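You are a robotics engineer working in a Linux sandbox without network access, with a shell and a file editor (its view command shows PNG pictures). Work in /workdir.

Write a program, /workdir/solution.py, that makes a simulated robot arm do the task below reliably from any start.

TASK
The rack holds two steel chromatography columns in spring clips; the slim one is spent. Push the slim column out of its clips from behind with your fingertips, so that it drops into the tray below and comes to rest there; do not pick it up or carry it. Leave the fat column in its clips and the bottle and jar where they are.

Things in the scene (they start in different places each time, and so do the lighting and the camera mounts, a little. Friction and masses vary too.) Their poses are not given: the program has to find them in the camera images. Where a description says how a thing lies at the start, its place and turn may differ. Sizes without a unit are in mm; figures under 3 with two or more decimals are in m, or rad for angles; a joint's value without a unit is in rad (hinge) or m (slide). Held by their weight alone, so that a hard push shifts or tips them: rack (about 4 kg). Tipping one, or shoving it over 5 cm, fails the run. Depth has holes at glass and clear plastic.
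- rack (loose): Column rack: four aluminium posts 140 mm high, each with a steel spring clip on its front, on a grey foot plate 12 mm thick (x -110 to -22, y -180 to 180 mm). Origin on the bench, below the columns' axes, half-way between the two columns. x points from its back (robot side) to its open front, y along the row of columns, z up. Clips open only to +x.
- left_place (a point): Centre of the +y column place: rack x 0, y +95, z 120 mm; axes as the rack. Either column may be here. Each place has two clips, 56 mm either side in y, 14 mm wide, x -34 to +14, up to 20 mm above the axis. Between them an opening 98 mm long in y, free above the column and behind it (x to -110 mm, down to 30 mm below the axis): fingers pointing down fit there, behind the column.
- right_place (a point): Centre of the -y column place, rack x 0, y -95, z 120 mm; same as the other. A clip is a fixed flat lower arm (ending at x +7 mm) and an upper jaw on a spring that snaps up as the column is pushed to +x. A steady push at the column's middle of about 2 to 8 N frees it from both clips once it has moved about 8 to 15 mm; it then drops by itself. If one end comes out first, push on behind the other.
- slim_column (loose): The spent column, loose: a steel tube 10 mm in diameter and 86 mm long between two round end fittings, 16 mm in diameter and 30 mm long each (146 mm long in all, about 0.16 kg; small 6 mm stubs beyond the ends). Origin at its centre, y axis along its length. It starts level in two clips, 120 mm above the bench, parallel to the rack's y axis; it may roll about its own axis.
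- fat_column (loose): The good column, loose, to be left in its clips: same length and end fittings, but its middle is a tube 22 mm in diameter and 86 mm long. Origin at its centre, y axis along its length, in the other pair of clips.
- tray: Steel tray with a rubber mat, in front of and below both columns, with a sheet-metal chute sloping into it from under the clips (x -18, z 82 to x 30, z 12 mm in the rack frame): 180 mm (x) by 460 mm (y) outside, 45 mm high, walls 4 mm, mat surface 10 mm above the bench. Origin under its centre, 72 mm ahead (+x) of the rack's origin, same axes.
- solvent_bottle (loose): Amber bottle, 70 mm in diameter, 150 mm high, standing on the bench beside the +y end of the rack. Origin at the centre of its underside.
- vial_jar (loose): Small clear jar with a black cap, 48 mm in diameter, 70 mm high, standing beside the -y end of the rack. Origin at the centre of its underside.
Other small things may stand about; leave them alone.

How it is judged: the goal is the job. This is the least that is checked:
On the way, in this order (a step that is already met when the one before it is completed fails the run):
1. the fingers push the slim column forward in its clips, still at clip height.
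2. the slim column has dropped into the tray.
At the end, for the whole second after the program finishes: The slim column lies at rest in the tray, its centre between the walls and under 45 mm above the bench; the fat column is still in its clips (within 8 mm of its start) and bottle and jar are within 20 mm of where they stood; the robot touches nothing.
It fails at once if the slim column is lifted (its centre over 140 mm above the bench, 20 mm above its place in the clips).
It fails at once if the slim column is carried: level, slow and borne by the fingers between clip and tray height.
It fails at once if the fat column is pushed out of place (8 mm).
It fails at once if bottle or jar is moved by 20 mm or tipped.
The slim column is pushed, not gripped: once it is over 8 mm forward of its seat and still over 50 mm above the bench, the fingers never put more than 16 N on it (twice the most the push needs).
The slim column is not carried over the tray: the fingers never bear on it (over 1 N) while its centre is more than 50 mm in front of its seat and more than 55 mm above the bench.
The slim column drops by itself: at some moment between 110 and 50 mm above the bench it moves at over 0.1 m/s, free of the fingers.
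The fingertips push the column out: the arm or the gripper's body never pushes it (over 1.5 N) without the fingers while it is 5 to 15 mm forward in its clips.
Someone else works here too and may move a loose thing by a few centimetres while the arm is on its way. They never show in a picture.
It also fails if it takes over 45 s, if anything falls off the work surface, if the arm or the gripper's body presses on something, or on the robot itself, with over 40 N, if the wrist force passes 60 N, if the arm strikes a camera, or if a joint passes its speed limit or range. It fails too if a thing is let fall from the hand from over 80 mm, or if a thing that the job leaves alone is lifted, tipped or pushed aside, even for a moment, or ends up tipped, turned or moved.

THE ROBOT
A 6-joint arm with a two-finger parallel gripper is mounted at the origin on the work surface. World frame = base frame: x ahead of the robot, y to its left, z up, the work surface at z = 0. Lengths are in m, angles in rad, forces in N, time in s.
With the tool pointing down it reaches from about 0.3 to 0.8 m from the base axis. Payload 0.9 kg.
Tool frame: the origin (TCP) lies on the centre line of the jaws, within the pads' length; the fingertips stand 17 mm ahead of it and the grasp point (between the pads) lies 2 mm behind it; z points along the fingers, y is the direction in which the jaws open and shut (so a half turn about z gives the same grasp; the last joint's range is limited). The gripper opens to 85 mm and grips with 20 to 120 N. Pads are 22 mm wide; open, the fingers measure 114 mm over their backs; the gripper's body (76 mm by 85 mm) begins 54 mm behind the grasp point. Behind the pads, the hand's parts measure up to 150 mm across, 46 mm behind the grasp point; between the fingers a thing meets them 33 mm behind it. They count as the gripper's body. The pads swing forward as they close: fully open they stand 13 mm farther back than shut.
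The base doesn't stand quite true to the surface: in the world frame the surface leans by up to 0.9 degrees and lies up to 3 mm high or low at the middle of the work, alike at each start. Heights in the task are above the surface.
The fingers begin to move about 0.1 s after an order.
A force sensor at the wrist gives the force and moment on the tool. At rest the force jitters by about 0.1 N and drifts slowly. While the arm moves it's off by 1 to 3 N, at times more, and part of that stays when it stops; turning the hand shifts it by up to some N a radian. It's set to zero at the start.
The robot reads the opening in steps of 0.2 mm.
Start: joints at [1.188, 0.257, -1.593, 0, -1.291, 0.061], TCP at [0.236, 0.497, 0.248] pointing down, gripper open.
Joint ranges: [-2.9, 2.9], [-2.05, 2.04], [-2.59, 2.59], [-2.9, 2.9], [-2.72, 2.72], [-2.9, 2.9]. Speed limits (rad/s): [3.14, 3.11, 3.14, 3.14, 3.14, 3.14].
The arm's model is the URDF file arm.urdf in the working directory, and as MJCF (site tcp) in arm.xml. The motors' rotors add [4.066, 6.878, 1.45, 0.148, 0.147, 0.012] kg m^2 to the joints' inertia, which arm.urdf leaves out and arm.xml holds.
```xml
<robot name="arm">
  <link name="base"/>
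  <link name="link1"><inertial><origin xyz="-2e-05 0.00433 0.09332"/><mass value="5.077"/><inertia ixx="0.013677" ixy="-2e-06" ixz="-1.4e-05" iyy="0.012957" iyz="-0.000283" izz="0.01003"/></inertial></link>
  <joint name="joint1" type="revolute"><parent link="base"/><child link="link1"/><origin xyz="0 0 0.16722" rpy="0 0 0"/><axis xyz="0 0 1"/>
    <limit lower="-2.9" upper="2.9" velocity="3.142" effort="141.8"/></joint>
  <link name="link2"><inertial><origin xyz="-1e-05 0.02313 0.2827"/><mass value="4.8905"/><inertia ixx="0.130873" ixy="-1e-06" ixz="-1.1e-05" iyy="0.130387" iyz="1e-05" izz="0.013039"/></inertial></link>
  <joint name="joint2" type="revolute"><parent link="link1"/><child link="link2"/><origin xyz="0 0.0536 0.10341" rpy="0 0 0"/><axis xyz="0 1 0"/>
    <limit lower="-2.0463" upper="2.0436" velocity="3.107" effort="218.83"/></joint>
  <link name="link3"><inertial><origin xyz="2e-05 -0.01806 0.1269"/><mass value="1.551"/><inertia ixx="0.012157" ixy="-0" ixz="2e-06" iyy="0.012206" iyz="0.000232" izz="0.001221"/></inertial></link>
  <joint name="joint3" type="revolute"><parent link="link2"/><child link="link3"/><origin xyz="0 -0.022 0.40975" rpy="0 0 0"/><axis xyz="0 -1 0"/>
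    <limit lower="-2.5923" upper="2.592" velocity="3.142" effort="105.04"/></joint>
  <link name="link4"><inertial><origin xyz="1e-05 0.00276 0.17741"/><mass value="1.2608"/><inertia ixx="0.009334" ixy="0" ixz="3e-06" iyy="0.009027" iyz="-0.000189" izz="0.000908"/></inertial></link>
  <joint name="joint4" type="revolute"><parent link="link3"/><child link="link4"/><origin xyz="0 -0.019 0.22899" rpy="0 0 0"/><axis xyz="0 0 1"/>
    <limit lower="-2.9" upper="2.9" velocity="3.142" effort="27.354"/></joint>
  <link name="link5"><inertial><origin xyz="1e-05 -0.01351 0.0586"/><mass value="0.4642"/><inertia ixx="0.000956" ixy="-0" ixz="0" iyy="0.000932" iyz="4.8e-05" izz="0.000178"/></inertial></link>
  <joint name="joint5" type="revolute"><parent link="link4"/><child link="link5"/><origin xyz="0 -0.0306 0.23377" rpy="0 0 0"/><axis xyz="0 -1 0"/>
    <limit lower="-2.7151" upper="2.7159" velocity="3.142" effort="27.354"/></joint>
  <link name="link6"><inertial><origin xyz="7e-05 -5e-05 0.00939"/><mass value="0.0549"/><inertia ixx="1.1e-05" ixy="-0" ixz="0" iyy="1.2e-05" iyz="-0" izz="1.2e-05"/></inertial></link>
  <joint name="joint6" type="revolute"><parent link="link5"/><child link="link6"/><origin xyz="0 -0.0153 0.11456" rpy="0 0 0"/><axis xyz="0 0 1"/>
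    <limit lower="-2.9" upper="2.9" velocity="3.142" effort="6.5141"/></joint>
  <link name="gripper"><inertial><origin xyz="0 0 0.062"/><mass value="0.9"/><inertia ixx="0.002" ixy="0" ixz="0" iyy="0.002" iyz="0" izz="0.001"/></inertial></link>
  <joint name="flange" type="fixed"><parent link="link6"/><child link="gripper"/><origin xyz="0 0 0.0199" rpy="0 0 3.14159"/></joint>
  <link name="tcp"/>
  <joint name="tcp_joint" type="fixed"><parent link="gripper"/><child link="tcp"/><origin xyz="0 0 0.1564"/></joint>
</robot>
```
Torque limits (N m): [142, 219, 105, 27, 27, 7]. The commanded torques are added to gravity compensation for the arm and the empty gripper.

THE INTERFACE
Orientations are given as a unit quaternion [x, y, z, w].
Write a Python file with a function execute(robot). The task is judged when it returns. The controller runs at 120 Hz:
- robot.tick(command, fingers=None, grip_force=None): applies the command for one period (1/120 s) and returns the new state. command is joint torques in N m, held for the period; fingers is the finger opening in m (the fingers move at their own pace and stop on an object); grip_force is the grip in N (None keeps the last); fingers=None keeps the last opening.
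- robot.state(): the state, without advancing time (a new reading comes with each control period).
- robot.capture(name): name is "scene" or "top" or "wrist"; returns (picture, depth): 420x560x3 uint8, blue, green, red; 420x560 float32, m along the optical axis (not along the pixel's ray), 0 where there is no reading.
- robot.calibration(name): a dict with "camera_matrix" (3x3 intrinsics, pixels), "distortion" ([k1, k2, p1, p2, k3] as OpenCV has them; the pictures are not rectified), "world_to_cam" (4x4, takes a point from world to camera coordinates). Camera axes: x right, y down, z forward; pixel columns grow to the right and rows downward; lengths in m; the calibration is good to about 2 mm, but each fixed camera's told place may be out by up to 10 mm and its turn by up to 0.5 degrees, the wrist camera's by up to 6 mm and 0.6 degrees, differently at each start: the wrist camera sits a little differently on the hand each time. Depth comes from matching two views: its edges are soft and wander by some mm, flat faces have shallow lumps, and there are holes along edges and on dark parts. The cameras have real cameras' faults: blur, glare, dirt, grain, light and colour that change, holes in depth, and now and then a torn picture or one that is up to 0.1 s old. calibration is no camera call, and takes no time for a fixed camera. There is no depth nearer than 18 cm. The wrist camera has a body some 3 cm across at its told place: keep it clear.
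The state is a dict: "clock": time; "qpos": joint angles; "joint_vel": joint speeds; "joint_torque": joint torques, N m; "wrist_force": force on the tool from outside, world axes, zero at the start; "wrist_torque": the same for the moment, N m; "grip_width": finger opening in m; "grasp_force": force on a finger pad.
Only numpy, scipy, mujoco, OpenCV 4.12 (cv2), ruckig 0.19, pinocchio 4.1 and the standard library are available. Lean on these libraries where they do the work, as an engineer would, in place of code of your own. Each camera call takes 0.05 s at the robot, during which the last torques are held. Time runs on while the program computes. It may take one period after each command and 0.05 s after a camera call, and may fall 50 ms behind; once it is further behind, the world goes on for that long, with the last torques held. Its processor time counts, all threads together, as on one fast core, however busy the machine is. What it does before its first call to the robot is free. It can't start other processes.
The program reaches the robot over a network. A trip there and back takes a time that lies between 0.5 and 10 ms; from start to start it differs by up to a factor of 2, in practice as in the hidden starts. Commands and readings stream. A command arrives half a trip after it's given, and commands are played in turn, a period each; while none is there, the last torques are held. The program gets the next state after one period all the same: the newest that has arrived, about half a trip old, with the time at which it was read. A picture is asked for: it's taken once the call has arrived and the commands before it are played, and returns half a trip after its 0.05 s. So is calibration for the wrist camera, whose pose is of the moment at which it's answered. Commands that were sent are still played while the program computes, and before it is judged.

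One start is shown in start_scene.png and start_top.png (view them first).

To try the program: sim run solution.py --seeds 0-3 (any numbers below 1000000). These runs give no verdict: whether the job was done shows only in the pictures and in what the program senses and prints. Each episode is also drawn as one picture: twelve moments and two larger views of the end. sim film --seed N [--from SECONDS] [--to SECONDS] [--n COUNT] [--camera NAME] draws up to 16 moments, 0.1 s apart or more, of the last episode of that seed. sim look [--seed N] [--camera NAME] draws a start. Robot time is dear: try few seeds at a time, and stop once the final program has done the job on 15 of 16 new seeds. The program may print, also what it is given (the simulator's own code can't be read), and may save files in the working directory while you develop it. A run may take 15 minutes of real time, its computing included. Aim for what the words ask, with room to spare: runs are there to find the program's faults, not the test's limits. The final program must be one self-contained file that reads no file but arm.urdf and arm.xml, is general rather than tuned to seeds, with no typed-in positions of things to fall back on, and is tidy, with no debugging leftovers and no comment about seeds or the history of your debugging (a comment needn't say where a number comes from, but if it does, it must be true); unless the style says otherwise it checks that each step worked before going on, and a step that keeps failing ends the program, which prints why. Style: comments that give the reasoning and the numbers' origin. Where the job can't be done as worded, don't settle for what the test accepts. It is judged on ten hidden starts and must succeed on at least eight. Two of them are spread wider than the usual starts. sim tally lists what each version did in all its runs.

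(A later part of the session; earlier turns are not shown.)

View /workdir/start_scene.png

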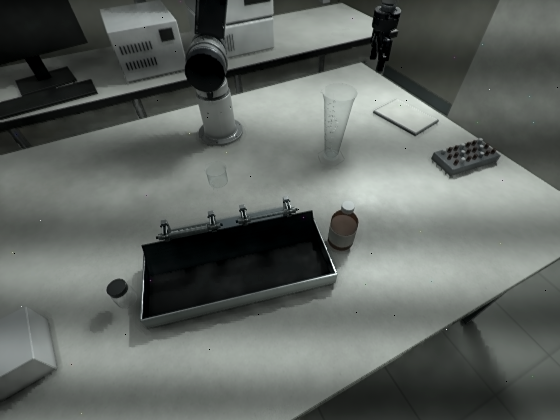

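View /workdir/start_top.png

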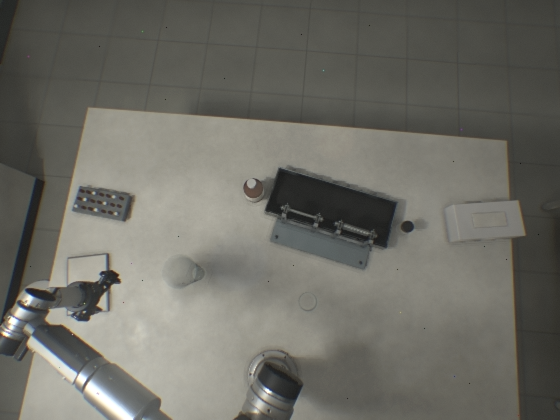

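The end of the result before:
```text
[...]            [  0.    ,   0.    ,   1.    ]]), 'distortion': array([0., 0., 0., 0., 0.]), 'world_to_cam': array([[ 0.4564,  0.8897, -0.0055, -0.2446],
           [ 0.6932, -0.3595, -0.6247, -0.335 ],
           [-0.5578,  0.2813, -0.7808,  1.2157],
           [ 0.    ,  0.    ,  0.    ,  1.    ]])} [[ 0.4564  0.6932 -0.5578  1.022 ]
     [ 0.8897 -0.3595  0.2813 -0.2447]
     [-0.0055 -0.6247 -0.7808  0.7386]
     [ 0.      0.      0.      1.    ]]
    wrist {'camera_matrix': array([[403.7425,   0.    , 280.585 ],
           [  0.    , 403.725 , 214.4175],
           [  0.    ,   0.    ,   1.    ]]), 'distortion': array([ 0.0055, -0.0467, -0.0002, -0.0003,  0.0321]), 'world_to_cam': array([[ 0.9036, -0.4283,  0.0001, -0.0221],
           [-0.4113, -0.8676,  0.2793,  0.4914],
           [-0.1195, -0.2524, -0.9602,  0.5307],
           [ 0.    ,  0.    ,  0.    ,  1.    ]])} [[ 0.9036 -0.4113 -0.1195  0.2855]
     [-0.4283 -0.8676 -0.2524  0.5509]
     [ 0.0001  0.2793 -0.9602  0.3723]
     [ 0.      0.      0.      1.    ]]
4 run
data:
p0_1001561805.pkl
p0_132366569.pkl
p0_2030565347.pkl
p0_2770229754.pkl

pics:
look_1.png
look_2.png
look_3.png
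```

```bash
cd /workdir; cat > viz.py <<'E'
import numpy as np, cv2, pickle, glob
def cloud(dep,cal):
    h,w=dep.shape
    uv=np.stack(np.meshgrid(np.arange(w),np.arange(h)),-1).reshape(-1,1,2).astype(np.float32)
    r=cv2.undistortPoints(uv,cal['camera_matrix'],cal['distortion']).reshape(h,w,2)
    p=np.dstack([r*dep[...,None],dep]);T=np.linalg.inv(cal['world_to_cam'])
    return p@T[:3,:3].T+T[:3,3]
def hm(P,dep,lo=-0.02,hi=0.16):
    c=cv2.applyColorMap(np.clip((P[...,2]-lo)/(hi-lo)*255,0,255).astype(np.uint8),cv2.COLORMAP_TURBO);c[dep==0]=0;return c
if __name__=='__main__':
    rows=[]
    for f in sorted(glob.glob('data/p0*')):
        d=pickle.load(open(f,'rb'));row=[]
        for n,(x0,y0) in (('top',(190,130)),('scene',(120,130))):
            im,dep=d[n][0];P=cloud(dep,d[n+'_cal'])
            row+=[cv2.resize(a[y0:y0+200,x0:x0+260],None,fx=1.8,fy=1.8,interpolation=cv2.INTER_NEAREST) for a in (im,hm(P,dep))]
        rows.append(np.hstack(row))
    cv2.imwrite('v.png',np.vstack(rows))
    import mujoco
    m=mujoco.MjModel.from_xml_path('arm.xml');D=mujoco.MjData(m);D.qpos[:]=d['state']['qpos'];mujoco.mj_forward(m,D)
    T=np.eye(4);T[:3,:3]=D.site_xmat[0].reshape(3,3);T[:3,3]=D.site_xpos[0]
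    np.set_printoptions(precision=4,suppress=True)
    print(T,np.linalg.inv(T)@np.linalg.inv(d['wrist_cal']['world_to_cam']))
    im,dep=d['wrist'][0];cv2.imwrite('w.png',np.hstack([im,hm(cloud(dep,d['wrist_cal']),dep)]))
E
python3 viz.py
```

View /workdir/v.png

View /workdir/w.png

```text
[[ 0.4294  0.9031 -0.0005  0.236 ]
 [ 0.9031 -0.4294 -0.001   0.4965]
 [-0.0011  0.     -1.      0.2477]
 [ 0.      0.      0.      1.    ]] [[ 0.0012 -0.9605 -0.2783  0.0702]
 [ 1.      0.0011  0.0004  0.0213]
 [-0.0001 -0.2783  0.9605 -0.1247]
 [ 0.      0.      0.      1.    ]]
```

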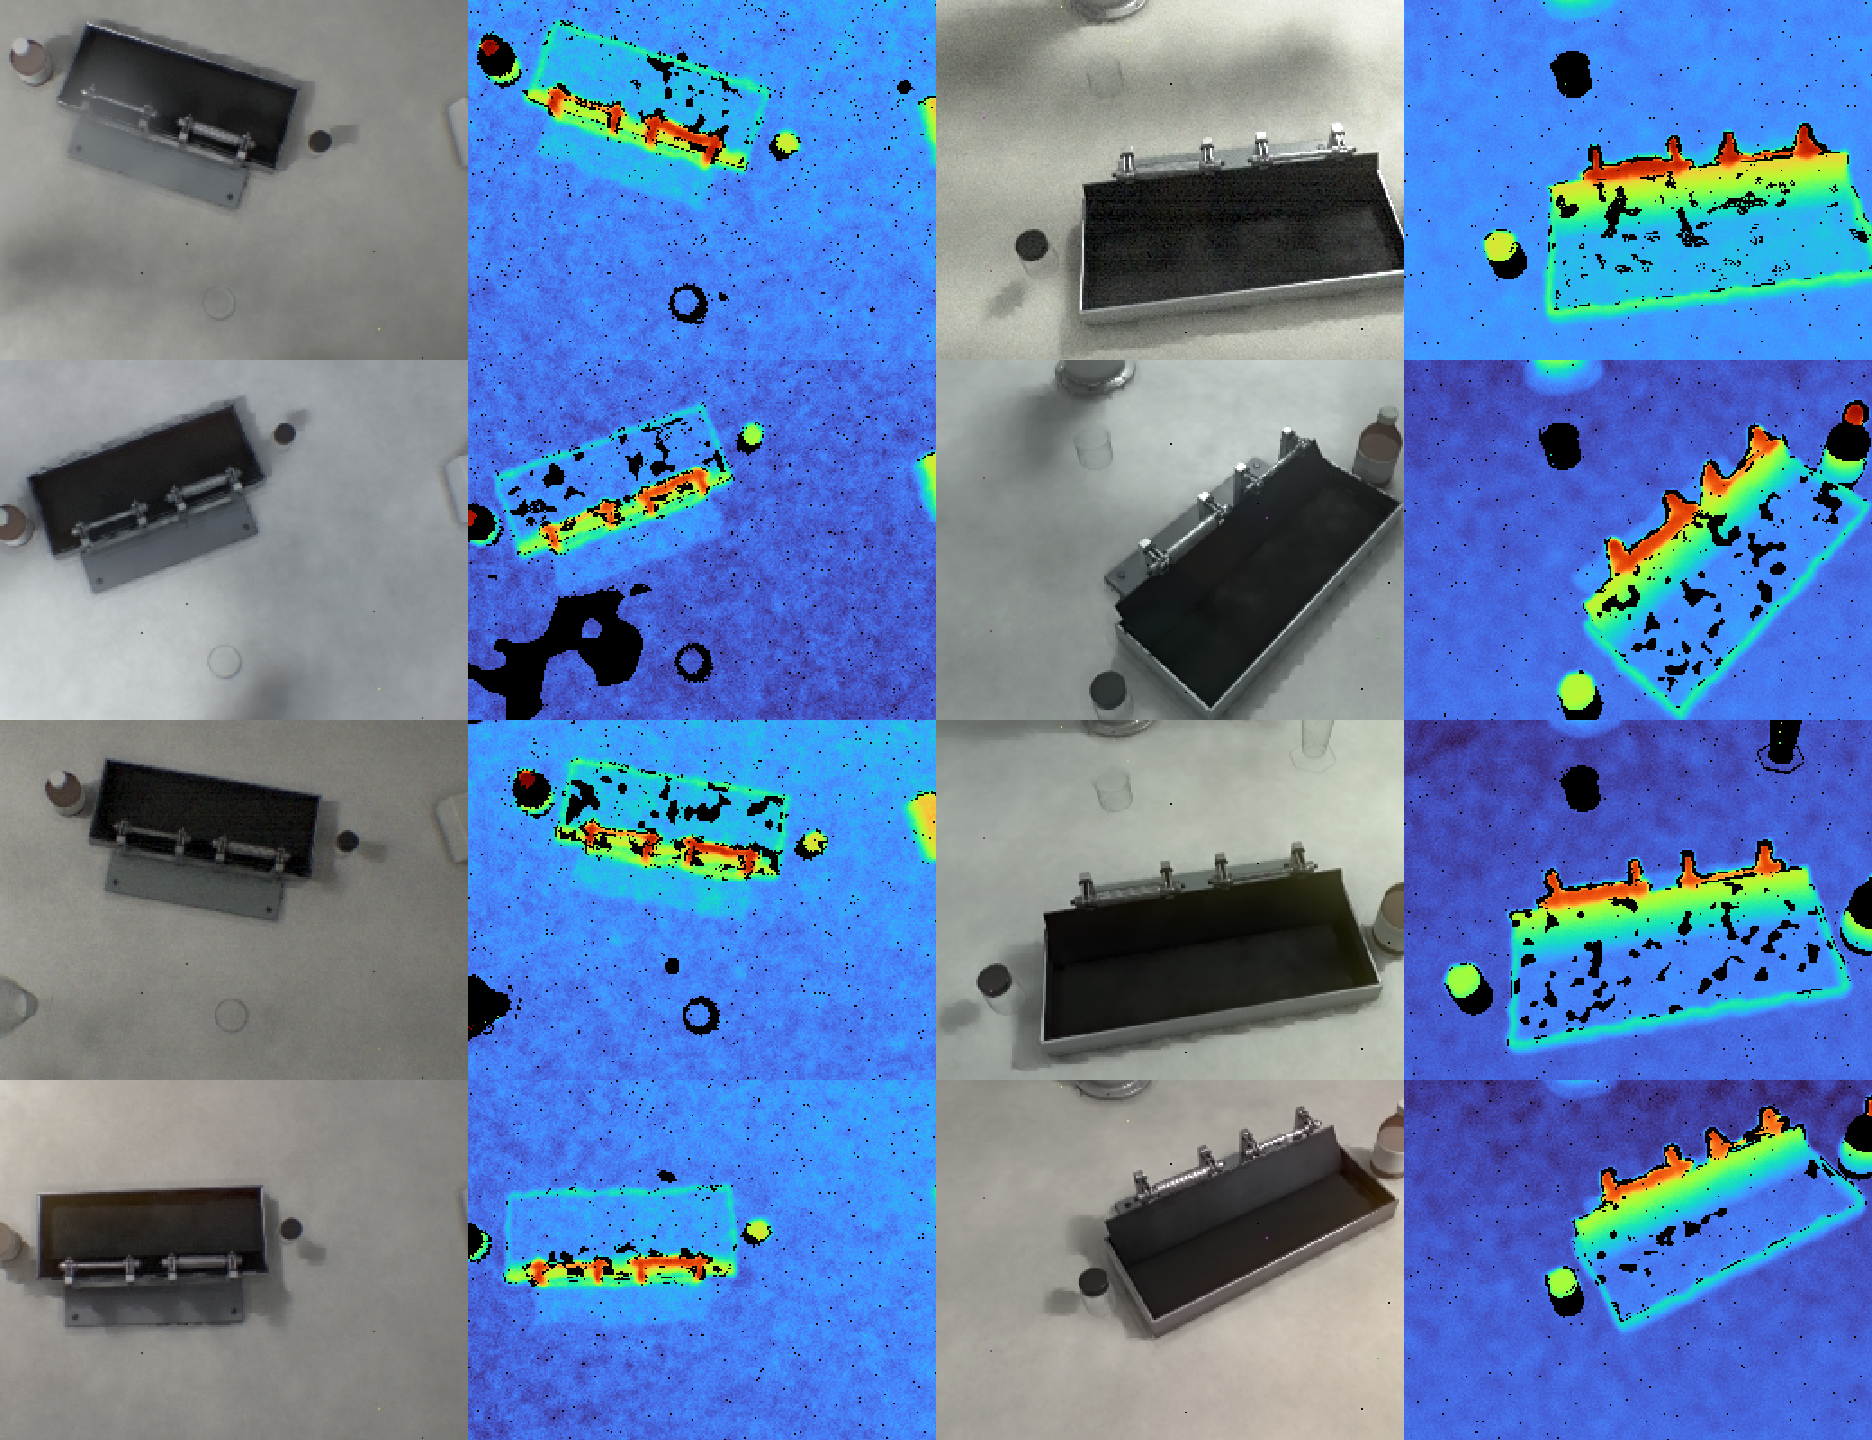

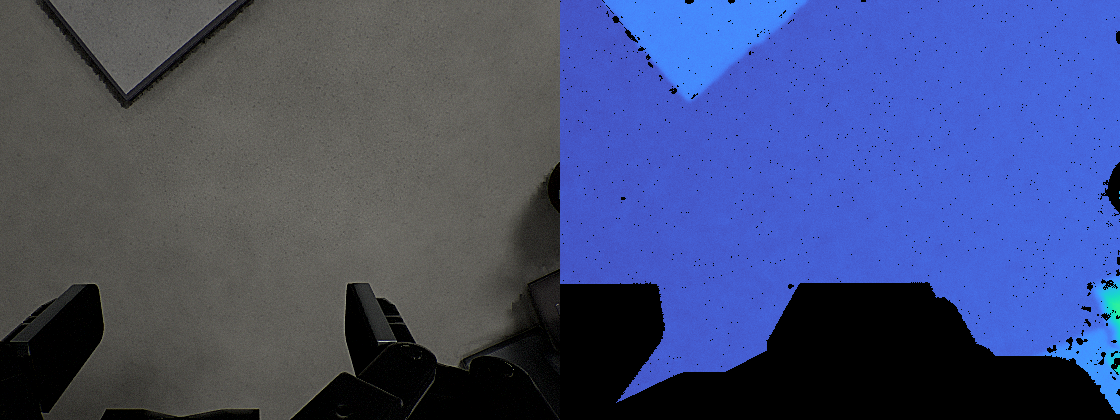

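```bash
cd /workdir; cat > base.py <<'E'
import cv2
import mujoco
import numpy as np
from ruckig import InputParameter, Ruckig, Trajectory
from scipy.spatial.transform import Rotation
DT=1/120
def rot2(a):
    return np.array([[np.cos(a),-np.sin(a)],[np.sin(a),np.cos(a)]])
class Arm:
    W=np.array([22,22,24,28,28,30.])
    def __init__(s,robot,model):
        s.robot=robot;s.m=model;s.d=mujoco.MjData(model)
        s.state=robot.state();s.q=np.array(s.state['qpos']);s.v=np.zeros(6);s.I=np.zeros(6);s.opening=None
        p,R=s.fk(s.q);s.pose=np.r_[p,np.arctan2(R[1,0],R[0,0])];s.log=[]
    def fk(s,q):
        s.d.qpos[:]=q;mujoco.mj_kinematics(s.m,s.d);return s.d.site_xpos[0].copy(),s.d.site_xmat[0].reshape(3,3).copy()
    def jac(s):
        mujoco.mj_comPos(s.m,s.d);J=np.zeros((6,6));mujoco.mj_jacSite(s.m,s.d,J[:3],J[3:],0);return J
    def ik(s,pose,q):
        c,n=np.cos(pose[3]),np.sin(pose[3]);G=np.array([[c,n,0],[n,-c,0],[0,0,-1]])
        for _ in range(2):
            p,R=s.fk(q);J=s.jac()
            q=q+np.linalg.solve(J,np.r_[pose[:3]-p,Rotation.from_matrix(G@R.T).as_rotvec()])
        return q,J
    def servo(s,q,v):
        a=(v-s.v)/DT;s.q,s.v=q,v
        s.d.qpos[:]=q;s.d.qvel[:]=v;s.d.qacc[:]=a;mujoco.mj_inverse(s.m,s.d)
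        M=np.zeros((6,6))
        for i in range(6): mujoco.mj_mulM(s.m,s.d,M[i],np.eye(6)[i])
        e=q-v*1.5*DT-s.state['qpos'];ev=v-a*1.5*DT-s.state['joint_vel']
        P=M@(s.W**2*e)
        s.I=np.clip(s.I+4*P*DT,-np.array([12,15,8,3,3,1.]),[12,15,8,3,3,1.])
        tau=s.d.qfrc_inverse+P+M@(1.6*s.W*ev)+s.I
        s.state=s.robot.tick(tau,fingers=s.opening,grip_force=20)
        s.log.append(np.r_[s.state['clock'],q,v,s.state['qpos'],s.state['joint_vel'],tau,s.d.qfrc_inverse,s.state['wrist_force'],s.pose])
    def hold(s,t):
        for _ in range(round(t/DT)): s.servo(s.q,np.zeros(6))
    def move(s,goal,speed=.35,acc=1.):
        i=InputParameter(1);d=np.array(goal)-s.pose;p0=s.pose.copy();L=max(np.linalg.norm(d[:3]),.3*abs(d[3]),1e-4)
        i.current_position=[0];i.target_position=[L];i.max_velocity=[speed];i.max_acceleration=[acc];i.max_jerk=[acc*6]
        tr=Trajectory(1);Ruckig(1).calculate(i,tr)
        for t in np.arange(DT,tr.duration+DT,DT):
            (x,),(v,),_=tr.at_time(min(t,tr.duration));s.pose=p0+d*x/L;q,J=s.ik(s.pose,s.q);w=d*v/L
            s.servo(q,np.linalg.solve(J,np.r_[w[:3],0,0,w[3]]))
def cloud(dep,cal):
    v,u=np.nonzero(dep>0)
    r=cv2.undistortPoints(np.c_[u,v].astype(np.float32)[:,None],cal['camera_matrix'],cal['distortion'])[:,0]
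    z=dep[v,u][:,None];T=np.linalg.inv(cal['world_to_cam'])
    return np.c_[r*z,z]@T[:3,:3].T+T[:3,3]
def plane(P):
    P=P[::7];P=P[(abs(P[:,2])<.04)&(P[:,0]>.15)&(P[:,0]<.85)&(abs(P[:,1])<.5)]
    A=np.c_[P[:,:2],np.ones(len(P))];c=np.array([0,0,np.median(P[:,2])])
    for tol in (.015,.008,.005,.005):
        k=abs(A@c-P[:,2])<tol;c=np.linalg.lstsq(A[k],P[k,2],rcond=None)[0]
    return c
def coarse(clouds):
    C=.005;lo=np.array([.1,-.6]);N=(170,240);G=np.zeros(N,np.float32);H=np.zeros(N,np.float32)
    for P in clouds:
        c=plane(P);h=P[:,2]-P[:,:2]@c[:2]-c[2]
        for g,a,b in((G,.105,.15),(H,.03,.09)):
            Q=P[(h>a)&(h<b)]
            g+=np.histogram2d(Q[:,0],Q[:,1],N,[[.1,.95],[-.6,.6]])[0]>0
    k=np.arange(-52,53)*C;xy=np.stack(np.meshgrid(k,k,indexing='ij'),-1);best=[]
    for yaw in np.radians(np.arange(-75,76,3)):
        x,y=np.moveaxis(xy@rot2(yaw),-1,0);dy=abs(abs(y)-.095)
        pos=((abs(dy-.056)<.01)&(x>-.036)&(x<.016))|((dy<.073)&(abs(x)<.01))
        T=np.where(pos,1,-.5*((abs(x)<.07)&(abs(y)<.21)))/pos.sum()
        S=cv2.filter2D(G,-1,T.astype(np.float32),borderType=cv2.BORDER_CONSTANT)
        i=np.unravel_index(S.argmax(),N);best.append((S[i],*(lo+(np.array(i)+.5)*C),yaw))
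    return max(best)
E
cat > t.py <<'E'
from base import *
import glob,pickle,time
np.set_printoptions(precision=4,suppress=True)
for f in sorted(glob.glob('data/p0*')):
    d=pickle.load(open(f,'rb'));t=time.process_time()
    C=[cloud(d[n][0][1],d[n+'_cal']) for n in('top','scene')]
    print(f,np.array(coarse(C)),time.process_time()-t,np.array(coarse(C[:1])),np.array(coarse(C[1:])),plane(C[0]),plane(C[1]))
d=pickle.load(open('data/p0_2030565347.pkl','rb'));c=d['scene_cal'];T=np.linalg.inv(c['world_to_cam'])
ray=lambda u,v:T[:3,:3]@np.linalg.solve(c['camera_matrix'],[u,v,1])
r=ray(329,152);b=T[:3,3]-r*T[2,3]/r[2];r=ray(337,90);print(b,T[:3,3]+r*np.linalg.norm((b-T[:3,3])[:2])/np.linalg.norm(r[:2]))
E
python3 t.py
```

```text
data/p0_1001561805.pkl [ 1.0545  0.6025 -0.0075 -0.3142] 0.7191628850000001 [ 0.5519  0.6125 -0.0075 -0.3665] [ 0.6227  0.5975 -0.0075 -0.3142] [ 0.0127 -0.0051  0.0049] [ 0.0068 -0.0009  0.0099]
data/p0_132366569.pkl [0.9394 0.5625 0.0275 0.3142] 0.5273821439999999 [0.5591 0.5575 0.0325 0.3142] [0.6576 0.5675 0.0175 0.3142] [ 0.0118  0.0014 -0.0049] [ 0.0137 -0.0024 -0.0056]
data/p0_2030565347.pkl [ 0.8787  0.5925 -0.0675 -0.2618] 0.47868830299999976 [ 0.4541  0.6025 -0.0725 -0.2618] [ 0.642   0.5875 -0.0675 -0.2618] [ 0.0174 -0.0054  0.0034] [ 0.0136  0.0017 -0.0083]
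data/p0_2770229754.pkl [1.0396 0.4625 0.0525 0.0524] 0.4808804630000001 [0.5808 0.4625 0.0475 0.0524] [0.5618 0.4575 0.0525 0.1047] [ 0.012  -0.012   0.0011] [ 0.015  -0.0097 -0.0111]
[0.3313 0.3009 0.    ] [0.3292 0.2981 0.2415]
```

```bash
cd /workdir; cp base.py probe1.py; cat >> probe1.py <<'E'
def execute(robot):
    import pickle,zlib
    m=mujoco.MjModel.from_xml_path('arm.xml')
    arm=Arm(robot,m);d={}
    def snap(k,n):
        d[k]=[];
        for _ in range(3):
            d[k].append(robot.capture(n));arm.hold(.05)
        d[k+'_cal']=robot.calibration(n)
    for n in('top','scene'):snap(n,n)
    sc,x,y,yaw=coarse([cloud(d[n][0][1],d[n+'_cal']) for n in('top','scene')]);d['rack']=(x,y,yaw)
    arm.opening=.03
    arm.hold(.1)
    at=lambda a,b,z:np.r_[np.array([x,y])+rot2(yaw)@[a,b],z,yaw]
    p=arm.pose.copy();p[2]=.36;arm.move(p);arm.move(at(-.035,.02,.36));arm.hold(.3);snap('far','wrist')
    arm.move(at(-.035,.02,.28));arm.hold(.3);snap('mid','wrist')
    arm.move(at(-.035,.095,.21));arm.hold(.3);snap('left','wrist');snap('scene2','scene')
    arm.move(at(-.035,-.095,.21));arm.hold(.3);snap('right','wrist')
    arm.move(at(.025,-.095,.21),.02,.2);arm.hold(.3)
    d['log']=np.array(arm.log)
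    tag=zlib.crc32(d['top_cal']['world_to_cam'].tobytes());print(tag,sc,x,y,yaw)
    pickle.dump(d,open(f'data/p1_{tag}.pkl','wb'))
E
sim run probe1.py --seeds 4-6
```

```text
seed 4: ran (14.0 s, 0.19 s of it while the program computed)
  peaks (forces smoothed over 0.04 s; joint_speed as a share of its limit): {'wrist_N': 1.21, 'joint_speed': 0.25}
  printed:
    266314960 1.0939393 0.5075000000000001 0.0025000000000000577 -0.3141592653589793
seed 5: ran (13.8 s, 0.23 s of it while the program computed)
  peaks (forces smoothed over 0.04 s; joint_speed as a share of its limit): {'wrist_N': 1.21, 'joint_speed': 0.25}
  printed:
    2080653254 1.071006 0.48250000000000004 0.09250000000000003 -0.15707963267948966
seed 6: ran (13.99 s, 0.19 s of it while the program computed)
  peaks (forces smoothed over 0.04 s; joint_speed as a share of its limit): {'wrist_N': 1.23, 'joint_speed': 0.24}
  printed:
    2149730540 1.0926471 0.5525 0.03750000000000009 -0.10471975511965978
seed 4 drawn, picture: /workdir/pics/film_7_4.png
seed 5 drawn, picture: /workdir/pics/film_7_5.png
seed 6 drawn, picture: /workdir/pics/film_7_6.png
3 run
```

```bash
cd /workdir; cat > t.py <<'E'
from viz import *
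import mujoco
np.set_printoptions(precision=2,suppress=True,linewidth=200)
rows=[]
for f in sorted(glob.glob('data/p1*')):
    d=pickle.load(open(f,'rb'));row=[]
    for n in('mid','left'):
        im,dep=d[n][0];row+=[im,hm(cloud(dep,d[n+'_cal']),dep)]
    rows.append(np.hstack(row))
cv2.imwrite('v.png',np.vstack(rows))
L=d['log'];m=mujoco.MjModel.from_xml_path('arm.xml');D=mujoco.MjData(m)
def fk(q):
    D.qpos[:]=q;mujoco.mj_kinematics(m,D);return D.site_xpos[0].copy()
for r in L[::20]: print('%.2f'%r[0],(fk(r[13:19])-fk(r[1:7]-r[7:13]/80))*1e3,(r[1:7]-r[7:13]/80-r[13:19])*1e3,r[25:31]-r[31:37],r[37:40])
E
python3 t.py
```

View /workdir/v.png

```text
0.06 [ 0.01 -0.01  0.02] [ 0.01  0.01 -0.03  0.01  0.05 -0.  ] [ 0.05 -0.19  0.07  0.01  0.01 -0.  ] [-0.32 -0.82 -1.25]
0.38 [1.05 2.6  4.08] [-0.    2.05 -6.62  0.01  0.02 -0.  ] [ -0.16  15.85 -12.74   0.23  -0.36   0.  ] [ 0.17 -0.02  0.08]
0.84 [1.05 2.6  4.08] [-0.01  2.03 -6.63  0.01  0.02  0.01] [ -0.23  22.22 -16.44   0.33  -0.53  -0.  ] [0.41 0.04 0.12]
1.01 [1.04 2.54 3.26] [ 0.06  0.74 -6.4  -0.08 -0.23  0.06] [  0.02  13.74 -12.69   0.32  -0.99   0.  ] [0.37 0.47 0.1 ]
1.18 [0.34 0.83 1.12] [ 0.04 -0.19 -2.73 -0.05  0.68  0.07] [ 0.35  8.9  -7.88  0.27 -1.03  0.  ] [-0.01  0.83 -1.  ]
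1.34 [0.18 0.43 1.87] [ 0.04  0.29 -3.76 -0.06  3.06  0.06] [ 0.17 10.22 -8.09  0.27 -1.11  0.  ] [1.12 0.02 0.12]
1.51 [0.08 0.15 1.41] [ 0.04  0.15 -2.88 -0.03  2.61  0.07] [-0.04 10.38 -8.12  0.26 -1.04  0.  ] [ 0.41 -0.06 -0.3 ]
1.68 [0.02 0.02 0.5 ] [ 0.04 -0.02 -1.11 -0.03  1.09  0.04] [ 0.59  9.65 -8.96  0.28 -0.89  0.  ] [0.27 0.14 0.37]
1.84 [-0.13  0.3   0.75] [-0.37  0.08 -1.55 -0.09  0.9   0.5 ] [ -4.13  10.77 -12.     0.22  -0.88   0.02] [ 0.34  0.24 -0.54]
2.01 [0.29 0.68 3.46] [ 0.06  0.83 -6.52 -0.09  4.18 12.79] [ -6.23   7.39 -18.78   0.29  -0.21   0.26] [-0.4   0.86  0.84]
2.17 [ 0.59 -1.96  3.6 ] [ 2.76  1.73 -5.86 -0.07 10.61  7.75] [ -7.62   4.01 -18.8    0.35   1.11   0.28] [-0.61  0.69  1.07]
2.34 [ 1.68 -1.19  3.63] [ 4.22  1.6  -6.17 -0.07  6.16  1.91] [ -7.87   2.46 -18.57   0.43   0.89   0.27] [-0.08  0.75 -0.23]
2.51 [ 2.41 -0.84  3.65] [ 5.21  1.18 -6.72 -0.1   3.54 -1.22] [ -8.13   2.27 -18.32   0.49   0.92   0.26] [-0.67 -0.06 -0.14]
2.67 [ 2.81 -0.93  3.64] [ 5.89  0.65 -7.24 -0.05  2.49 -2.19] [ -8.79   1.91 -18.02   0.57   0.91   0.25] [0.25 1.25 0.91]
2.84 [ 3.13 -1.06  3.64] [ 6.28 -0.03 -7.9  -0.08  1.65 -2.18] [ -8.81   1.36 -17.79   0.64   0.84   0.24] [ 0.6   2.49 -0.16]
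3.01 [ 3.08 -1.5   3.63] [ 6.53 -0.1  -7.95 -0.08  1.41 -1.93] [ -9.    11.35 -15.86   0.72   0.94   0.24] [ 0.26  2.97 -0.43]
3.17 [ 1.14 -2.67  1.86] [ 6.6   2.78 -1.35 -0.09 -0.23 -1.64] [-9.02 24.88 -7.92  0.69  0.91  0.24] [0.37 2.02 1.07]
3.34 [ 1.13 -2.48  1.06] [ 5.93  0.37 -1.94 -0.06 -0.16 -1.4 ] [-9.28 24.21 -8.43  0.69  0.91  0.25] [1.42 1.26 0.29]
3.51 [ 0.7  -1.67  1.15] [ 3.76  1.02 -1.44 -0.06 -0.54 -1.25] [-6.74 25.61 -8.63  0.78  0.84  0.24] [0.38 1.72 0.96]
3.67 [ 0.33 -0.7   1.28] [ 1.57  2.18 -0.51 -0.05 -1.08 -1.46] [-5.08 24.35 -9.07  0.87  0.71  0.22] [ 0.54  2.22 -0.29]
3.84 [ 0.3  -0.42  1.28] [ 0.99  2.25 -0.44 -0.07 -1.13 -1.46] [-3.55 24.44 -9.24  0.86  0.63  0.2 ] [0.2  2.66 0.07]
4.01 [ 0.29 -0.42  1.29] [ 0.99  2.28 -0.44 -0.07 -1.12 -1.47] [-2.69 24.39 -9.15  0.92  0.53  0.19] [0.17 2.61 0.05]
4.28 [ 0.29 -0.42  1.3 ] [ 0.99  2.29 -0.43 -0.07 -1.14 -1.47] [-1.5  24.49 -9.13  0.97  0.45  0.18] [0.41 2.7  0.08]
4.49 [ 0.43 -0.41  2.17] [ 1.01  2.04 -2.59 -0.06  0.84 -1.5 ] [  0.28  24.23 -16.42   1.14   0.97   0.17] [0.17 2.76 0.09]
4.66 [ 1.65 -0.25  3.19] [ 1.    1.35 -5.51 -0.05  0.42 -1.48] [  2.21  24.77 -18.6    1.31   1.06   0.16] [1.65 2.73 0.18]
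4.83 [ 2.23 -0.15  3.14] [ 0.99  1.21 -5.59 -0.08 -0.7  -1.47] [  2.96  25.51 -18.53   1.42   1.05   0.14] [1.1  2.41 0.85]
4.99 [ 2.58 -0.1   4.04] [ 0.97  1.74 -7.09 -0.08  0.64 -1.47] [  4.51  25.12 -17.65   1.55   0.95   0.13] [ 0.5   2.44 -0.99]
5.16 [ 2.58 -0.04  4.32] [ 0.85  1.99 -7.45 -0.06  1.22 -1.46] [  5.23  24.59 -17.3    1.66   0.88   0.12] [ 0.49  2.64 -0.07]
5.33 [2.51 0.49 4.27] [ 0.3   1.99 -7.43 -1.04  1.22 -1.45] [  4.97  24.79 -17.34   1.53   0.82   0.11] [0.45 2.68 0.04]
5.59 [2.49 0.65 4.26] [ 0.09  1.99 -7.43 -1.21  1.22 -1.48] [  4.76  25.38 -17.39   1.54   0.79   0.1 ] [0.68 2.57 0.11]
5.81 [2.44 0.7  4.25] [-0.06  1.88 -7.52 -1.19  1.5  -1.18] [  4.84  24.14 -17.71   1.52   0.93   0.1 ] [0.71 2.26 0.56]
5.97 [2.56 1.38 3.47] [-1.31  0.7  -7.08 -1.21  0.55  7.11] [  6.26  26.31 -17.37   1.54   0.98   0.25] [0.93 0.99 0.39]
6.14 [2.84 1.91 3.11] [-1.95  0.12 -7.   -1.24 -0.39  4.11] [  6.79  28.96 -17.36   1.55   1.02   0.27] [ 0.74  2.38 -1.19]
6.31 [2.73 1.83 3.43] [-1.51  1.12 -6.69 -1.23 -0.01  0.53] [  6.07  30.58 -16.09   1.52   0.99   0.25] [ 0.34  2.43 -0.88]
6.47 [1.96 1.17 3.53] [-0.53  2.84 -4.92 -1.24  0.76 -1.47] [  5.21  29.37 -14.43   1.45   0.91   0.21] [ 0.28  2.48 -0.71]
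6.64 [1.89 1.05 3.54] [-0.36  2.95 -4.8  -1.22  0.93 -1.74] [  3.97  28.51 -14.53   1.38   0.87   0.2 ] [0.45 2.52 0.08]
6.81 [1.9  1.05 3.53] [-0.34  2.94 -4.8  -1.22  0.9  -1.71] [  3.58  28.24 -14.51   1.35   0.83   0.19] [0.33 2.4  0.15]
7.13 [1.91 1.06 3.56] [-0.35  2.97 -4.82 -1.24  0.92 -1.72] [  2.89  28.31 -14.49   1.29   0.79   0.17] [0.37 2.23 0.17]
7.45 [1.9  1.06 3.55] [-0.36  2.97 -4.81 -1.25  0.92 -1.73] [  2.18  28.33 -14.69   1.26   0.74   0.16] [0.29 2.25 0.13]
7.62 [2.14 1.8  3.03] [-1.64  0.81 -6.19 -1.23  1.37 -5.13] [ -6.92   6.54 -16.95   1.01   0.68   0.05] [0.65 3.29 0.14]
7.78 [1.69 0.32 2.33] [  0.82  -0.3   -5.88  -1.26   3.24 -23.32] [ -6.89   6.05 -17.35   0.96   0.95  -0.3 ] [1.18 3.02 0.46]
7.95 [ 1.84 -1.28  2.62] [  3.84   0.74  -5.41  -1.21   2.66 -11.33] [ -8.53   3.8  -17.58   0.9    0.92  -0.33] [ 0.2   4.64 -0.2 ]
8.12 [ 2.05 -1.76  2.81] [ 4.64  0.56 -6.08 -1.23  2.42 -2.28] [ -8.51   3.85 -17.32   0.85   0.9   -0.33] [ 0.5   1.71 -0.72]
8.28 [ 2.36 -1.29  2.9 ] [ 3.22 -0.01 -6.91 -1.2   2.31  2.49] [ -6.86   3.79 -16.94   0.86   0.92  -0.28] [0.44 2.   0.55]
8.45 [ 2.63 -0.55  2.91] [ 1.37 -0.32 -7.25 -1.23  2.19  4.21] [ -4.49   4.8  -16.75   0.88   0.89  -0.22] [-0.01  2.14 -0.07]
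8.62 [ 2.68 -0.38  2.91] [ 0.99 -0.34 -7.29 -1.22  2.17  4.14] [ -3.23   4.76 -16.58   0.86   0.91  -0.19] [0.65 2.57 0.04]
8.78 [ 2.66 -0.39  2.91] [ 1.01 -0.33 -7.26 -1.22  2.19  4.11] [ -2.     5.26 -16.79   0.87   0.9   -0.16] [ 0.55  2.68 -0.05]
9.10 [ 2.67 -0.4   2.91] [ 1.02 -0.34 -7.27 -1.21  2.18  4.14] [ -1.16   5.57 -16.6    0.83   0.91  -0.12] [ 0.57  2.72 -0.02]
9.27 [ 2.42 -0.29  2.92] [ 0.84  0.32 -6.6  -1.22  2.16  3.98] [ -0.44  12.95 -14.7    0.79   0.98  -0.1 ] [ 0.49  2.6  -0.12]
9.43 [0.57 0.47 1.73] [-0.42  3.38 -0.59 -1.23 -0.16  2.7 ] [-4.19 25.91 -7.07  0.6   0.92 -0.09] [ 0.06  2.92 -0.26]
9.60 [0.4  0.77 0.9 ] [-1.05  2.1   0.03 -1.21 -0.66  1.15] [-5.47 24.36 -7.92  0.45  0.79 -0.09] [ 0.34  2.42 -0.02]
9.77 [0.49 0.44 0.9 ] [-0.34  2.14  0.08 -1.22 -1.23 -0.39] [-4.68 24.91 -8.    0.39  0.63 -0.11] [0.24 2.34 0.06]
9.93 [0.67 0.28 0.93] [-0.03  2.16  0.05 -1.23 -1.89 -1.88] [-5.5  24.77 -7.94  0.27  0.42 -0.13] [0.51 2.29 0.14]
10.10 [0.84 0.15 0.96] [ 0.19  2.25  0.08 -1.23 -2.57 -3.38] [-4.9  25.46 -8.12  0.16  0.11 -0.17] [ 0.25  2.72 -0.23]
10.27 [1.02 0.16 0.98] [ 0.13  2.34  0.16 -1.22 -3.29 -4.86] [-4.93 25.82 -7.94  0.1  -0.23 -0.22] [ 0.17  2.6  -0.15]
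10.43 [1.22 0.09 0.99] [ 0.21  2.39  0.22 -1.18 -4.11 -2.3 ] [-4.91 26.03 -8.21  0.01 -0.73 -0.21] [-0.2   2.54  0.07]
10.60 [1.16 0.12 1.02] [ 0.18  2.44  0.22 -1.23 -3.85 -0.58] [-5.46 26.58 -7.99 -0.11 -0.91 -0.21] [ 0.37  2.37 -0.11]
10.77 [0.61 0.18 1.11] [ 0.16  2.48  0.08 -1.22 -1.73 -0.13] [-5.04 26.12 -8.15 -0.19 -0.91 -0.21] [ 0.28  2.17 -0.15]
10.93 [0.34 0.21 1.13] [ 0.17  2.53  0.09 -1.22 -0.81  0.03] [-4.99 26.54 -8.02 -0.28 -0.9  -0.21] [ 0.46  2.82 -0.08]
11.10 [0.25 0.22 1.19] [ 0.17  2.61  0.07 -1.22 -0.43  0.06] [-5.42 26.72 -7.98 -0.4  -0.92 -0.21] [ 0.22  2.75 -0.05]
11.27 [0.21 0.18 1.24] [ 0.26  2.69  0.07 -1.22 -0.31  0.08] [-4.45 27.08 -8.08 -0.48 -0.9  -0.21] [0.41 2.58 0.27]
11.43 [0.16 0.06 1.26] [ 0.19  2.74  0.14 -0.65 -0.25  0.1 ] [-5.12 27.57 -8.06 -0.4  -0.92 -0.21] [ 0.19  2.64 -0.04]
11.60 [ 0.17 -0.08  1.34] [ 0.15  2.78  0.09 -0.07 -0.22  0.07] [-4.99 28.1  -8.18 -0.4  -0.91 -0.21] [ 0.26  2.52 -0.21]
11.77 [ 0.15 -0.06  1.35] [ 0.12  2.85  0.16 -0.06 -0.23  0.06] [-4.94 28.2  -8.01 -0.4  -0.92 -0.21] [ 0.58  2.36 -0.13]
11.93 [ 0.15 -0.09  1.38] [ 0.16  2.89  0.16 -0.04 -0.22  0.06] [-5.11 28.16 -7.9  -0.37 -0.9  -0.21] [0.25 2.43 0.41]
12.10 [ 0.14 -0.05  1.39] [ 0.11  2.91  0.18 -0.07 -0.2   0.11] [-5.33 29.12 -8.31 -0.34 -0.92 -0.21] [ 0.46  2.3  -0.05]
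12.27 [ 0.08 -0.06  1.47] [ 0.12  3.21  0.38 -0.04 -0.26  0.09] [-5.31 28.43 -7.91 -0.32 -0.91 -0.21] [ 0.68  2.78 -0.24]
12.43 [ 0.   -0.03  1.42] [ 0.09  3.25  0.54 -0.07 -0.23  0.06] [-5.1  28.02 -8.17 -0.32 -0.9  -0.21] [0.34 2.5  0.12]
12.60 [ 0.01 -0.02  1.44] [ 0.07  3.27  0.53 -0.06 -0.23  0.09] [-5.05 28.51 -8.22 -0.28 -0.9  -0.21] [0.59 2.54 0.01]
```

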